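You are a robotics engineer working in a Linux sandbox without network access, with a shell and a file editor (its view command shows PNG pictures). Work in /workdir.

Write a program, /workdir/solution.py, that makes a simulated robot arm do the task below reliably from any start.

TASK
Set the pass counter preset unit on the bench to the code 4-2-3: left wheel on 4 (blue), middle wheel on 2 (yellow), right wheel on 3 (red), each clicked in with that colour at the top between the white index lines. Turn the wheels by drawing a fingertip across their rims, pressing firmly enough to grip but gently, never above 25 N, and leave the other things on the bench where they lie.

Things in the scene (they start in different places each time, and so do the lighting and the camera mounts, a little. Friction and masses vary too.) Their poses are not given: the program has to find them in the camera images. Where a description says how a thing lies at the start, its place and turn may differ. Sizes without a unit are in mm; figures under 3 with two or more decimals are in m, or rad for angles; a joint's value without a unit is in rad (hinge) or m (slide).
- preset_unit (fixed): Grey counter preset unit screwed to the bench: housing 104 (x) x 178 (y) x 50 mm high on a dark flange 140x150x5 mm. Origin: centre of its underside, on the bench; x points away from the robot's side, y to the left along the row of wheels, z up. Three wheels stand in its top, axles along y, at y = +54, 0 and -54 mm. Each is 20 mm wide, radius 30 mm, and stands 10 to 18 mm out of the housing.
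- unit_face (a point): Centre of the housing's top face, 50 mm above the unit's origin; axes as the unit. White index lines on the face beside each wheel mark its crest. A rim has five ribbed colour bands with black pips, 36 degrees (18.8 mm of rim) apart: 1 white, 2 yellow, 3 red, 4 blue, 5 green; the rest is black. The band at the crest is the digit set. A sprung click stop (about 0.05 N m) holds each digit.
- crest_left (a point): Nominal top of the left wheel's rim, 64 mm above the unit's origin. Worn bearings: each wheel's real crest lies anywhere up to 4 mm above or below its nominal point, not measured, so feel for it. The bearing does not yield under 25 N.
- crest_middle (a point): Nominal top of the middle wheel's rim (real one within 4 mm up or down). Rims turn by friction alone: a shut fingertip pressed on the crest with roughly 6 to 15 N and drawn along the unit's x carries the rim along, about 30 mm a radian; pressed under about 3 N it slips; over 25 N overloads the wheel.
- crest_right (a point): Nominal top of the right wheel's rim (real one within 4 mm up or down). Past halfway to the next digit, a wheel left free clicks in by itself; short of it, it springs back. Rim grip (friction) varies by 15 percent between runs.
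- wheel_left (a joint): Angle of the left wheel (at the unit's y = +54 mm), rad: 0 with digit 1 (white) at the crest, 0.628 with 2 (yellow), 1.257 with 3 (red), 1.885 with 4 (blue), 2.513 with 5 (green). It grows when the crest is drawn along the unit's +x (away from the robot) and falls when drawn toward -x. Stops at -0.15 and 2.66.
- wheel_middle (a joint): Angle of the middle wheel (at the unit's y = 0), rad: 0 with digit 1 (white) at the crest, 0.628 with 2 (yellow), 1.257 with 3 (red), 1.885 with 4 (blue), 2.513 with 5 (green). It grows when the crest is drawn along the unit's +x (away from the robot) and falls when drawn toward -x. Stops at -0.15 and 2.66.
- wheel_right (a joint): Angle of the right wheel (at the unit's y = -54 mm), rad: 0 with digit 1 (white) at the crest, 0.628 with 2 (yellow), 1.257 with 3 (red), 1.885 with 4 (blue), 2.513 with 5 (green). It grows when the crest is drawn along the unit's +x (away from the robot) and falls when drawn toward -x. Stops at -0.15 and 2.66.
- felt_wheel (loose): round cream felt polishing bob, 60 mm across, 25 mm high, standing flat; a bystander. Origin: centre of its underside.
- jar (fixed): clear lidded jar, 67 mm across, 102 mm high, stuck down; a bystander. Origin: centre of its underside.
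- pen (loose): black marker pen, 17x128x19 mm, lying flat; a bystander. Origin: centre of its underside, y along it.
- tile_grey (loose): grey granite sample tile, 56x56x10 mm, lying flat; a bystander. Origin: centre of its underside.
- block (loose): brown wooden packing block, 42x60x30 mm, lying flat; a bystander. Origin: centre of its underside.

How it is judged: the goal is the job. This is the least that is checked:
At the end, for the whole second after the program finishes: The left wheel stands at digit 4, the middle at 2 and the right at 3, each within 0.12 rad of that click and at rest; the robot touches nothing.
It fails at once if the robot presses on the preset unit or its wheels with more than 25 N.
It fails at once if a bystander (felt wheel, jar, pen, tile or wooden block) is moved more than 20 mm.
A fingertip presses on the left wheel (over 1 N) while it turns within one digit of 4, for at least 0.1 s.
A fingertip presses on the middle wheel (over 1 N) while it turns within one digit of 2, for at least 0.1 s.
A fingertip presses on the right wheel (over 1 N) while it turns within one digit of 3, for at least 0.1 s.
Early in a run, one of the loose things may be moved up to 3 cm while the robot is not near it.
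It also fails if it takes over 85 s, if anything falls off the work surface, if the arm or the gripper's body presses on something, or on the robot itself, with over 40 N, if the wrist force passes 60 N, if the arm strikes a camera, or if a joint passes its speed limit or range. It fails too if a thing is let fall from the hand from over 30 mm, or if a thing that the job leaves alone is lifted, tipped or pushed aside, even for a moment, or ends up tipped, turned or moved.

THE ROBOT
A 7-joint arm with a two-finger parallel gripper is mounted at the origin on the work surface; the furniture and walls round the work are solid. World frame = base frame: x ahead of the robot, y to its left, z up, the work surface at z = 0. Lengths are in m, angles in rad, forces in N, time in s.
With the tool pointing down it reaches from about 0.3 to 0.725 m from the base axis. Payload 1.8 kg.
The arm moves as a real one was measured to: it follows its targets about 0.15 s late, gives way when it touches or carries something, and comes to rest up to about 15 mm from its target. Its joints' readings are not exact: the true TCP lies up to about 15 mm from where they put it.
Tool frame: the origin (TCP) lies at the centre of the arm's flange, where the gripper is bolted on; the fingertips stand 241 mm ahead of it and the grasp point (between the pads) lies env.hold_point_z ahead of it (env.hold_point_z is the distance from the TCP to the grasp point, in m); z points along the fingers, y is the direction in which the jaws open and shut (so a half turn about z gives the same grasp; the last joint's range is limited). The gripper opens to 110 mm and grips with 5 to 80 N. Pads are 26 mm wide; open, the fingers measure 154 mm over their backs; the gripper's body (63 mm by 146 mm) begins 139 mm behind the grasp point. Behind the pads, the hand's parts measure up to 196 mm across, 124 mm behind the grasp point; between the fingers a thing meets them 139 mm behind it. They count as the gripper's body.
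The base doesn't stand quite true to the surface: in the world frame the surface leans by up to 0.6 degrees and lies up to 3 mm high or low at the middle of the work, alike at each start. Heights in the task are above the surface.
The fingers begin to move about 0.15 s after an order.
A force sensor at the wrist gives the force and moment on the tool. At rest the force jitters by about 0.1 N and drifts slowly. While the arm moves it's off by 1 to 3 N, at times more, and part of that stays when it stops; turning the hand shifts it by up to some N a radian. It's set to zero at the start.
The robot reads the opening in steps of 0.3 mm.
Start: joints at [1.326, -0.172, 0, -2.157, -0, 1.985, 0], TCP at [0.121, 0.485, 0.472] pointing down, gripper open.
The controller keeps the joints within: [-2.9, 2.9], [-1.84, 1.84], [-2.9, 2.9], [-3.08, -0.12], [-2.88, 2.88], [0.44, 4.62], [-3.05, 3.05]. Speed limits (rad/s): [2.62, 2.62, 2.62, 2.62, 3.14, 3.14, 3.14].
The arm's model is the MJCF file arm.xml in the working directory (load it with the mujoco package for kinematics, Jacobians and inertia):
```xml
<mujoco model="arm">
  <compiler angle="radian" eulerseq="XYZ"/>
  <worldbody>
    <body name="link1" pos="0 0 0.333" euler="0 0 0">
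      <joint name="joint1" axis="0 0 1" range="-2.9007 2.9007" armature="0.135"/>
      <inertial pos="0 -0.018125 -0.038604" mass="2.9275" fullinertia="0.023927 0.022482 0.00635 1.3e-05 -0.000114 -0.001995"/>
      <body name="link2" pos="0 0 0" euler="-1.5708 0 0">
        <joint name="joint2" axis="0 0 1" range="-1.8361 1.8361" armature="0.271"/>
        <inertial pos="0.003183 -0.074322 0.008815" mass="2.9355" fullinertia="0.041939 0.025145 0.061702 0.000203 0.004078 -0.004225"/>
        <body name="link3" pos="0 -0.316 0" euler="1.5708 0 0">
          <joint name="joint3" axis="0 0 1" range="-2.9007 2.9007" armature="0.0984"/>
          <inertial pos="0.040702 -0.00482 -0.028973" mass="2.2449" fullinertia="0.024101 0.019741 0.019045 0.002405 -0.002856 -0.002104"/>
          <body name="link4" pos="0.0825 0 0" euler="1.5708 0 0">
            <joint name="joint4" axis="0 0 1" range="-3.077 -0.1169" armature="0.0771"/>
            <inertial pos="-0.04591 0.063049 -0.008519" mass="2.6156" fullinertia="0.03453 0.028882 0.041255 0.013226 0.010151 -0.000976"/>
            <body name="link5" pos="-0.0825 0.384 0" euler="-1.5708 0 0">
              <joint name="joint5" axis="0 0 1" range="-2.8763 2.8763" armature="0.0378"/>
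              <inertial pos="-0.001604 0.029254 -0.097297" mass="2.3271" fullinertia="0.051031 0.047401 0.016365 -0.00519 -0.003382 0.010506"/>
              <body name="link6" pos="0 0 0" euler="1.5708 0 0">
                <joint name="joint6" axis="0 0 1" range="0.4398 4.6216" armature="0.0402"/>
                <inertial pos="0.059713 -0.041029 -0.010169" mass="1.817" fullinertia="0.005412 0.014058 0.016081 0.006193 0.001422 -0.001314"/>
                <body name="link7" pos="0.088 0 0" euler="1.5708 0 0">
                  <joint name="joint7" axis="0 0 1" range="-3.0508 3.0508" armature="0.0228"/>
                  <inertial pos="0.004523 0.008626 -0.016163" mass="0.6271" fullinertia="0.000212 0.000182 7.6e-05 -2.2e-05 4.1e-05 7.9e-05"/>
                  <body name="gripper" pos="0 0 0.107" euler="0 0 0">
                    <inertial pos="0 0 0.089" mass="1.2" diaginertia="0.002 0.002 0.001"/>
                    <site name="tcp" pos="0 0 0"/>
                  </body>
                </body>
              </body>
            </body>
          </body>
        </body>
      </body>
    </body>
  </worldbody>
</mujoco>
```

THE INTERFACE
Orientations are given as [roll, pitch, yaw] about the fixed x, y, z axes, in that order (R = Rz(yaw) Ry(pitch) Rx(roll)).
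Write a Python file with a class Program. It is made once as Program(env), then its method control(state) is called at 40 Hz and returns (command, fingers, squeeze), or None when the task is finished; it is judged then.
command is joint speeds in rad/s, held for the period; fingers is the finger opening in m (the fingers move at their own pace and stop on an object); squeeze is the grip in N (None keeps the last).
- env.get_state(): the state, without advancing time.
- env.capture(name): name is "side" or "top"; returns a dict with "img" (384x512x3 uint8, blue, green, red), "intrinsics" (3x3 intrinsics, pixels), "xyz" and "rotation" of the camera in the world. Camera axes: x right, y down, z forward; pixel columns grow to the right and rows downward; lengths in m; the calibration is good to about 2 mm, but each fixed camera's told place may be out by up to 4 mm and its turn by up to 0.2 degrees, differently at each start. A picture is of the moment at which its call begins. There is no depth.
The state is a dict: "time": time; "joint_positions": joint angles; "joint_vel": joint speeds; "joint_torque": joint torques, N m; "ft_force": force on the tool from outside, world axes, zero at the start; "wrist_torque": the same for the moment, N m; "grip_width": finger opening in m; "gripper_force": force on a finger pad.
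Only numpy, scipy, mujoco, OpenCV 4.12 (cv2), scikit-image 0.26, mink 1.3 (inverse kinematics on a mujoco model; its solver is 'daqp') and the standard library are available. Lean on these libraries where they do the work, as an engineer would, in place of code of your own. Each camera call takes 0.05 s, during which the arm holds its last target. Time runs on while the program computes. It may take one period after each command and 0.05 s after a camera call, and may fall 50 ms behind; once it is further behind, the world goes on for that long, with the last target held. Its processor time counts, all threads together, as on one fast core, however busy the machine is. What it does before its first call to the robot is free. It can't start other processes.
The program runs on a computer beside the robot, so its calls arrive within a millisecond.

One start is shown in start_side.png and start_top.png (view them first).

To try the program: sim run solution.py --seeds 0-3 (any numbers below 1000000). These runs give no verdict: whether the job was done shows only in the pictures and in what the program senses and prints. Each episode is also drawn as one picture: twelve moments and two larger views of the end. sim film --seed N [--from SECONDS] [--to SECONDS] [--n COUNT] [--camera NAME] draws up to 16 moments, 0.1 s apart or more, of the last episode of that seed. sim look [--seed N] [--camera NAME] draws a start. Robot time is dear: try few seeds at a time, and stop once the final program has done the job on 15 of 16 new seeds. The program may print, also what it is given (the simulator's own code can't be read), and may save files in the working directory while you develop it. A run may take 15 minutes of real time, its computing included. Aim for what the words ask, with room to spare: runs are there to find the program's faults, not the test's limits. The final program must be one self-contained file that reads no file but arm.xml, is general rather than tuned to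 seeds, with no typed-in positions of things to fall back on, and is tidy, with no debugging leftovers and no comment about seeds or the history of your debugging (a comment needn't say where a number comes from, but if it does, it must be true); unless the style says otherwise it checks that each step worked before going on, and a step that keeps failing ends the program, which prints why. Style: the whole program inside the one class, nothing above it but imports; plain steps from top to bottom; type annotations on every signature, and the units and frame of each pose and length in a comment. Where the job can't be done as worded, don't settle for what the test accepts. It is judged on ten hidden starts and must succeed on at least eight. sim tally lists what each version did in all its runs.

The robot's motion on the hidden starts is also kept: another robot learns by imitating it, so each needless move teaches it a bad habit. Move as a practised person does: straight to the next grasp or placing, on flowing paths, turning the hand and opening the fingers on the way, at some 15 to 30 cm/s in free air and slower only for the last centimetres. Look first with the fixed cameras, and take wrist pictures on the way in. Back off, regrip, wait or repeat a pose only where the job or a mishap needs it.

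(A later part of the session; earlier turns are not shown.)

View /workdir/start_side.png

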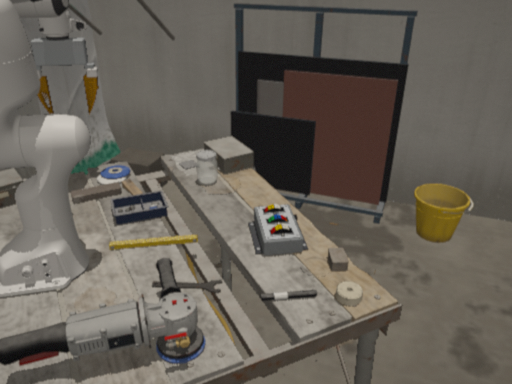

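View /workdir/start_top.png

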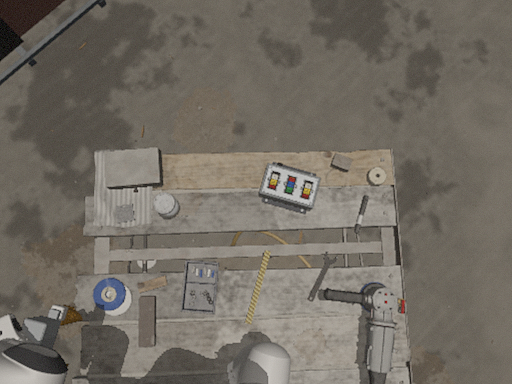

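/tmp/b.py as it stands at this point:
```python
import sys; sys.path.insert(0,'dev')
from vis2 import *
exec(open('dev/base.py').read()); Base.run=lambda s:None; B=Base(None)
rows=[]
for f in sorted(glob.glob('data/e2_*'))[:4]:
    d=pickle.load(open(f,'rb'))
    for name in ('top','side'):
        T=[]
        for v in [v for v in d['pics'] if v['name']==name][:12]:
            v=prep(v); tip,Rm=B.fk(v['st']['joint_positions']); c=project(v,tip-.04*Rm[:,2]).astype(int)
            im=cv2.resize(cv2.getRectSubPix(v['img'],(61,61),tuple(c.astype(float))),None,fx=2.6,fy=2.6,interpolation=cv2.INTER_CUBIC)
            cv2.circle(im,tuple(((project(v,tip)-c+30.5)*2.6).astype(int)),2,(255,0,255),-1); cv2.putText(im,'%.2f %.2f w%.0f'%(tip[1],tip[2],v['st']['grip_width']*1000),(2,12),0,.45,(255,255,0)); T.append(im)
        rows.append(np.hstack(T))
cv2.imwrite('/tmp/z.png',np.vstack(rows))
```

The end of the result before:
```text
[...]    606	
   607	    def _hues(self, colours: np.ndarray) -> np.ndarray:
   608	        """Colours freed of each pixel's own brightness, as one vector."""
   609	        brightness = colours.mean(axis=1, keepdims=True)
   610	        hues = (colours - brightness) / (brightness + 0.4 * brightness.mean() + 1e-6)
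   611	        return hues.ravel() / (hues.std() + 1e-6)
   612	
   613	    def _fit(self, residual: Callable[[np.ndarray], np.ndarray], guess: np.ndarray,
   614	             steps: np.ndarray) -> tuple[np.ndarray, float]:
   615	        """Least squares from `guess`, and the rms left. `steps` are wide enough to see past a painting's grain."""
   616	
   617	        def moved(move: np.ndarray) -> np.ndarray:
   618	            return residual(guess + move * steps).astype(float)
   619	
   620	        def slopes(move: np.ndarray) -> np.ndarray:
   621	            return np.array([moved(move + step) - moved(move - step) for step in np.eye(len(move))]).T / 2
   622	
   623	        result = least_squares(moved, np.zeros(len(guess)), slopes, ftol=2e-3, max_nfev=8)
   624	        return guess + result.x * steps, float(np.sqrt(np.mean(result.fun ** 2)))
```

```bash
cd /workdir && cp solution.py dev/v3.py && md5sum solution.py && awk 'length>120' solution.py | wc -l && sim run solution.py --seeds 2001-2004 2>&1 | tail -40
```

```text
1f6fe5380114f885637e39362577a605  solution.py
0
seed 2001: ran (18.76 s, 0.21 s of it while the program computed)
  peaks (forces smoothed over 0.04 s; joint_speed as a share of its limit): {'wrist_N': 9.24, 'joint_speed': 0.3}
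  printed:
    The unit reads 4-2-3.
seed 2002: ran (15.78 s, 0.21 s of it while the program computed)
  peaks (forces smoothed over 0.04 s; joint_speed as a share of its limit): {'wrist_N': 9.26, 'joint_speed': 0.25}
  printed:
    The unit reads 4-2-3.
seed 2003: ran (15.59 s, 0.22 s of it while the program computed)
  peaks (forces smoothed over 0.04 s; joint_speed as a share of its limit): {'wrist_N': 10.49, 'joint_speed': 0.27}
  printed:
    The unit reads 4-2-3.
seed 2004: ran (18.54 s, 0.24 s of it while the program computed)
  peaks (forces smoothed over 0.04 s; joint_speed as a share of its limit): {'wrist_N': 9.19, 'joint_speed': 0.31}
  printed:
    The unit reads 4-2-3.
seed 2001 drawn, picture: /workdir/pics/film_92_2001.png
seed 2002 drawn, picture: /workdir/pics/film_92_2002.png
seed 2003 drawn, picture: /workdir/pics/film_92_2003.png
seed 2004 drawn, picture: /workdir/pics/film_92_2004.png
4 run
```

```bash
cd /workdir && sim run solution.py --seeds 2005-2008 2>&1 | tail -40
```

View /workdir/pics/film_92_2003.png

```text
seed 2005: ran (21.76 s, 0.26 s of it while the program computed)
  peaks (forces smoothed over 0.04 s; joint_speed as a share of its limit): {'wrist_N': 10.02, 'joint_speed': 0.28}
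  printed:
    The unit reads 4-2-3.
seed 2006: ran (21.85 s, 0.23 s of it while the program computed)
  peaks (forces smoothed over 0.04 s; joint_speed as a share of its limit): {'wrist_N': 9.25, 'joint_speed': 0.28}
  printed:
    The unit reads 4-2-3.
seed 2007: ran (21.7 s, 0.23 s of it while the program computed)
  peaks (forces smoothed over 0.04 s; joint_speed as a share of its limit): {'wrist_N': 9.44, 'joint_speed': 0.3}
  printed:
    The unit reads 4-2-3.
seed 2008: ran (20.51 s, 0.21 s of it while the program computed)
  peaks (forces smoothed over 0.04 s; joint_speed as a share of its limit): {'wrist_N': 9.58, 'joint_speed': 0.26}
  printed:
    The unit reads 4-2-3.
seed 2005 drawn, picture: /workdir/pics/film_96_2005.png
seed 2006 drawn, picture: /workdir/pics/film_96_2006.png
seed 2007 drawn, picture: /workdir/pics/film_96_2007.png
seed 2008 drawn, picture: /workdir/pics/film_96_2008.png
4 run
```

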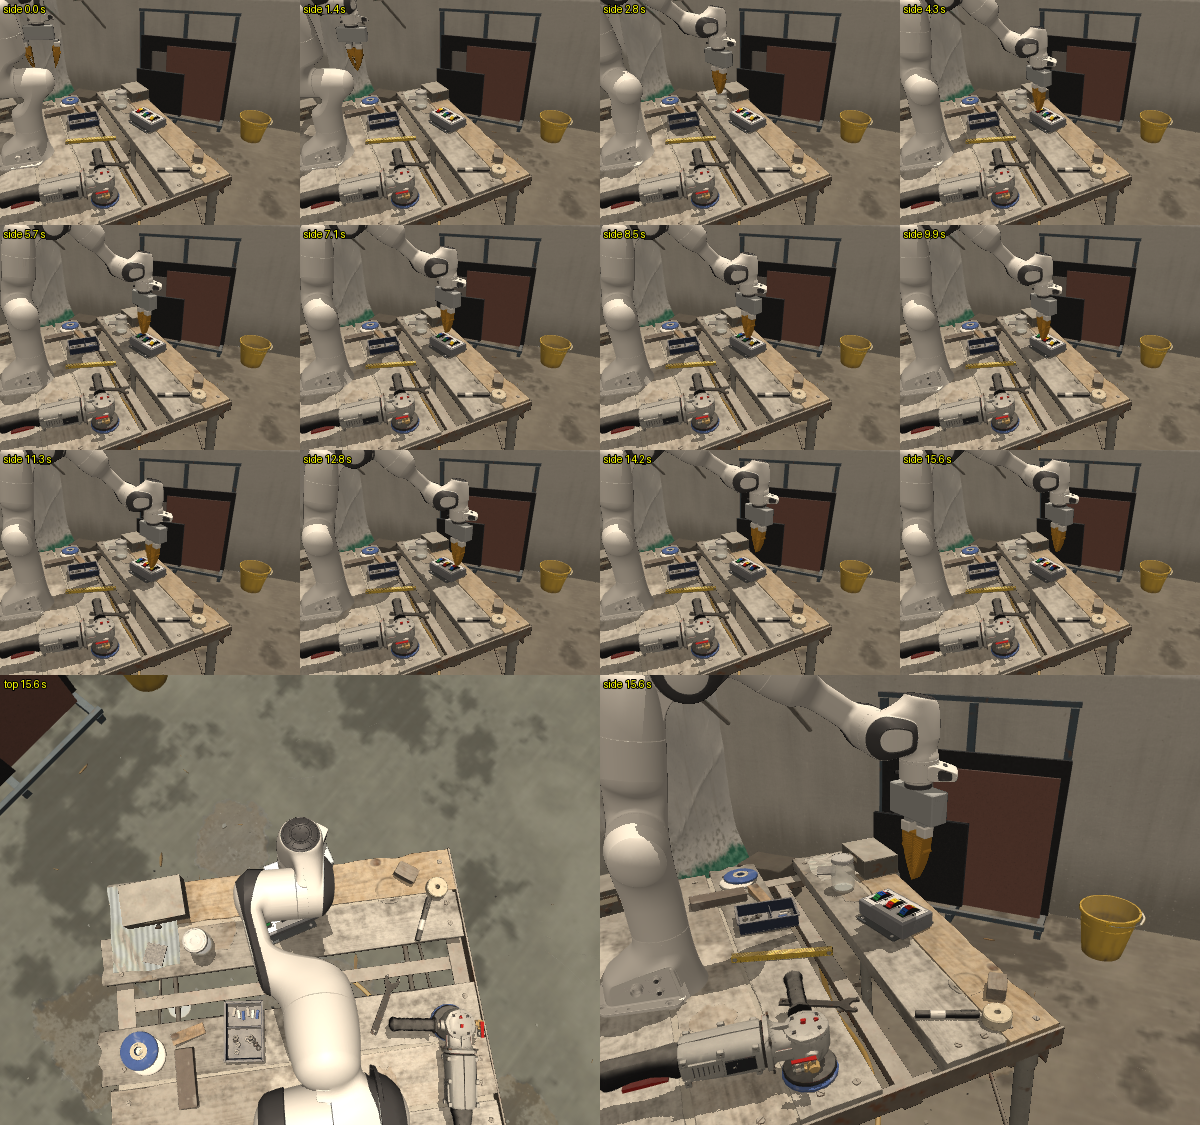

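```bash
cd /workdir && sim run solution.py --seeds 2009-2012 2>&1 | tail -40
```

```text
seed 2009: ran (18.27 s, 0.25 s of it while the program computed)
  peaks (forces smoothed over 0.04 s; joint_speed as a share of its limit): {'wrist_N': 9.35, 'joint_speed': 0.28}
  printed:
    The unit reads 4-2-3.
seed 2010: ran (18.65 s, 0.23 s of it while the program computed)
  peaks (forces smoothed over 0.04 s; joint_speed as a share of its limit): {'wrist_N': 9.99, 'joint_speed': 0.26}
  printed:
    The unit reads 4-2-3.
seed 2011: ran (15.51 s, 0.23 s of it while the program computed)
  peaks (forces smoothed over 0.04 s; joint_speed as a share of its limit): {'wrist_N': 8.67, 'joint_speed': 0.27}
  printed:
    The unit reads 4-2-3.
seed 2012: ran (19.82 s, 0.23 s of it while the program computed)
  peaks (forces smoothed over 0.04 s; joint_speed as a share of its limit): {'wrist_N': 9.43, 'joint_speed': 0.31}
  printed:
    The unit reads 4-2-3.
seed 2009 drawn, picture: /workdir/pics/film_100_2009.png
seed 2010 drawn, picture: /workdir/pics/film_100_2010.png
seed 2011 drawn, picture: /workdir/pics/film_100_2011.png
seed 2012 drawn, picture: /workdir/pics/film_100_2012.png
4 run
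```

```bash
cd /workdir && sim run solution.py --seeds 2013-2016 2>&1 | tail -40
cat > dev/montage.py <<'E'
import cv2, glob, numpy as np, sys
tiles=[]
for s in range(2001,2017):
    f=sorted(glob.glob(f'pics/film_*_{s}.png'))[-1]
    im=cv2.imread(f)[675:,600:]
    r=im[195:310,230:400].astype(int)
    b,g,rr=r[...,0],r[...,1],r[...,2]
    m=((b-rr>45)&(b-g>20))|((g-rr>35)&(g-b>25))
    ys,xs=np.nonzero(m)
    cy,cx=int(np.median(ys))+195,int(np.median(xs))+230+2
    t=im[cy-32:cy+32,cx-40:cx+40]
    t=cv2.resize(t,None,fx=5,fy=5,interpolation=cv2.INTER_CUBIC)
    cv2.putText(t,str(s),(5,20),0,0.7,(0,255,255),2)
    tiles.append(t)
cv2.imwrite('/tmp/z.png',np.vstack([np.hstack(tiles[i:i+4]) for i in range(0,16,4)]))
E
python3 dev/montage.py
```

```text
seed 2013: ran (18.33 s, 0.23 s of it while the program computed)
  peaks (forces smoothed over 0.04 s; joint_speed as a share of its limit): {'wrist_N': 8.92, 'joint_speed': 0.3}
  printed:
    The unit reads 4-2-3.
seed 2014: ran (17.66 s, 0.21 s of it while the program computed)
  peaks (forces smoothed over 0.04 s; joint_speed as a share of its limit): {'wrist_N': 8.93, 'joint_speed': 0.25}
  printed:
    The unit reads 4-2-3.
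seed 2015: ran (18.95 s, 0.23 s of it while the program computed)
  peaks (forces smoothed over 0.04 s; joint_speed as a share of its limit): {'wrist_N': 9.63, 'joint_speed': 0.3}
  printed:
    The unit reads 4-2-3.
seed 2016: ran (18.49 s, 0.19 s of it while the program computed)
  peaks (forces smoothed over 0.04 s; joint_speed as a share of its limit): {'wrist_N': 8.93, 'joint_speed': 0.28}
  printed:
    The unit reads 4-2-3.
seed 2013 drawn, picture: /workdir/pics/film_104_2013.png
seed 2014 drawn, picture: /workdir/pics/film_104_2014.png
seed 2015 drawn, picture: /workdir/pics/film_104_2015.png
seed 2016 drawn, picture: /workdir/pics/film_104_2016.png
4 run
```

View /tmp/z.png

```bash
cd /workdir && sim tally; md5sum solution.py; python3 - <<'E'
import ast
t=ast.parse(open('solution.py').read())
print([type(n).__name__ for n in t.body])
for n in ast.walk(t):
    if isinstance(n,ast.FunctionDef):
        if n.returns is None or any(a.annotation is None and a.arg!='self' for a in n.args.args): print('unannotated',n.name)
E
```

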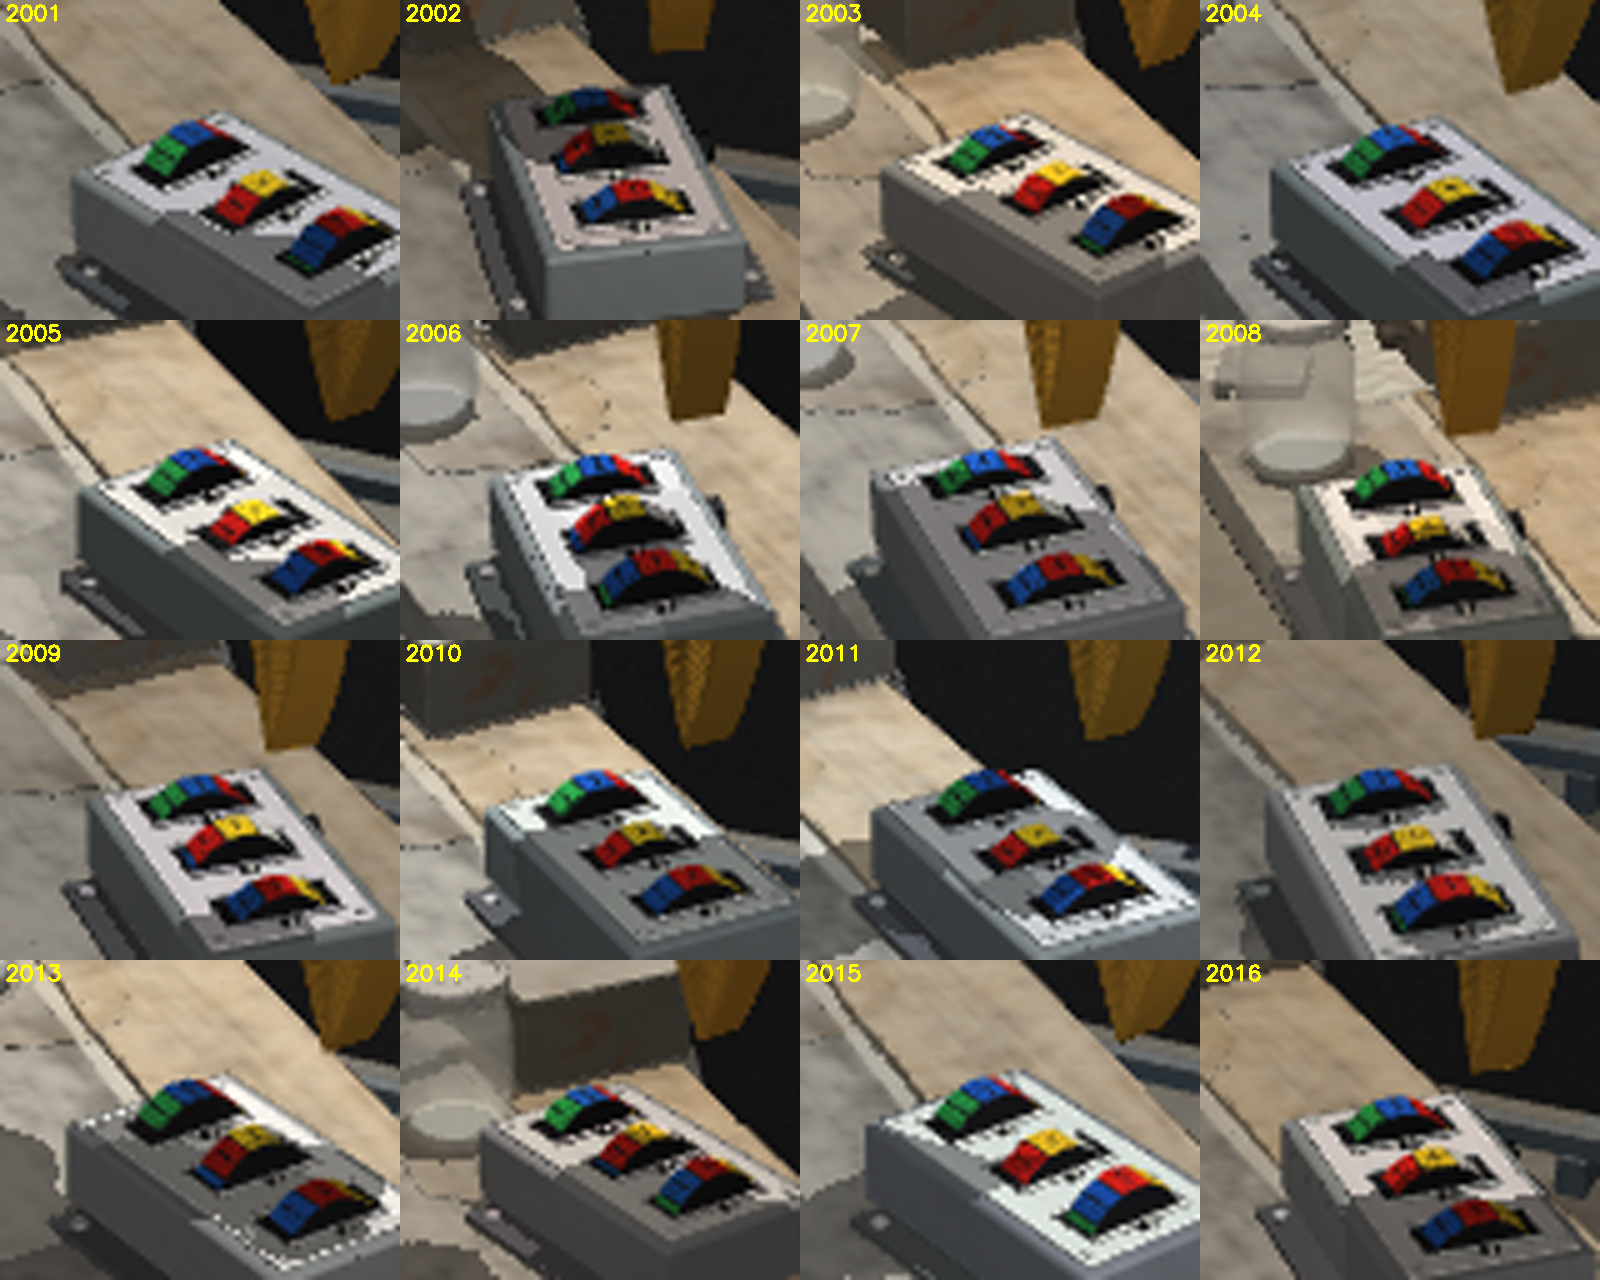

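```text
versions 1-3: 34 runs
version 4, dev/run_e2.py: 6 runs, on seeds 0-5; peak wrist force 5 N, highest fall 0 mm, largest shift of a thing to be left alone 0 mm
version 5, dev/run_w.py: 1 runs, on seeds 3; peak wrist force 19 N, highest fall 0 mm, largest shift of a thing to be left alone 0 mm
version 6, dev/run_e3.py: 1 runs, on seeds 2; peak wrist force 1 N, highest fall 0 mm, largest shift of a thing to be left alone 0 mm
version 7, dev/run_e3.py: 1 runs, on seeds 2; peak wrist force 11 N, highest fall 0 mm, largest shift of a thing to be left alone 0 mm
version 8, dev/run_e4.py: 8 runs, on seeds 0-7; peak wrist force 4 N, highest fall 0 mm, largest shift of a thing to be left alone 0 mm
version 9, dev/run_w.py: 4 runs, on seeds 0-3; peak wrist force 11 N, highest fall 0 mm, largest shift of a thing to be left alone 0 mm
version 10, dev/run_w.py: 4 runs, on seeds 0,4-5,7; peak wrist force 10 N, highest fall 0 mm, largest shift of a thing to be left alone 0 mm
version 11, solution.py: 16 runs, on seeds 1001-1016; peak wrist force 10 N, highest fall 0 mm, largest shift of a thing to be left alone 0 mm
version 12, dev/run_w.py: 2 runs, on seeds 1008,1010; peak wrist force 10 N, highest fall 0 mm, largest shift of a thing to be left alone 0 mm
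version 13, dev/run_e5.py: 7 runs, on seeds 1001,1005,1008,1010-1012,1014; peak wrist force 3 N, highest fall 0 mm, largest shift of a thing to be left alone 0 mm
version 14, dev/run_w.py: 4 runs, on seeds 0,1008,1010-1011; peak wrist force 9 N, highest fall 0 mm, largest shift of a thing to be left alone 0 mm
version 15, solution.py as it stands: 16 runs, on seeds 2001-2016; peak wrist force 10 N, highest fall 0 mm, largest shift of a thing to be left alone 0 mm
1f6fe5380114f885637e39362577a605  solution.py
['ImportFrom', 'ImportFrom', 'Import', 'Import', 'Import', 'ImportFrom', 'ImportFrom', 'ImportFrom', 'ClassDef']
```

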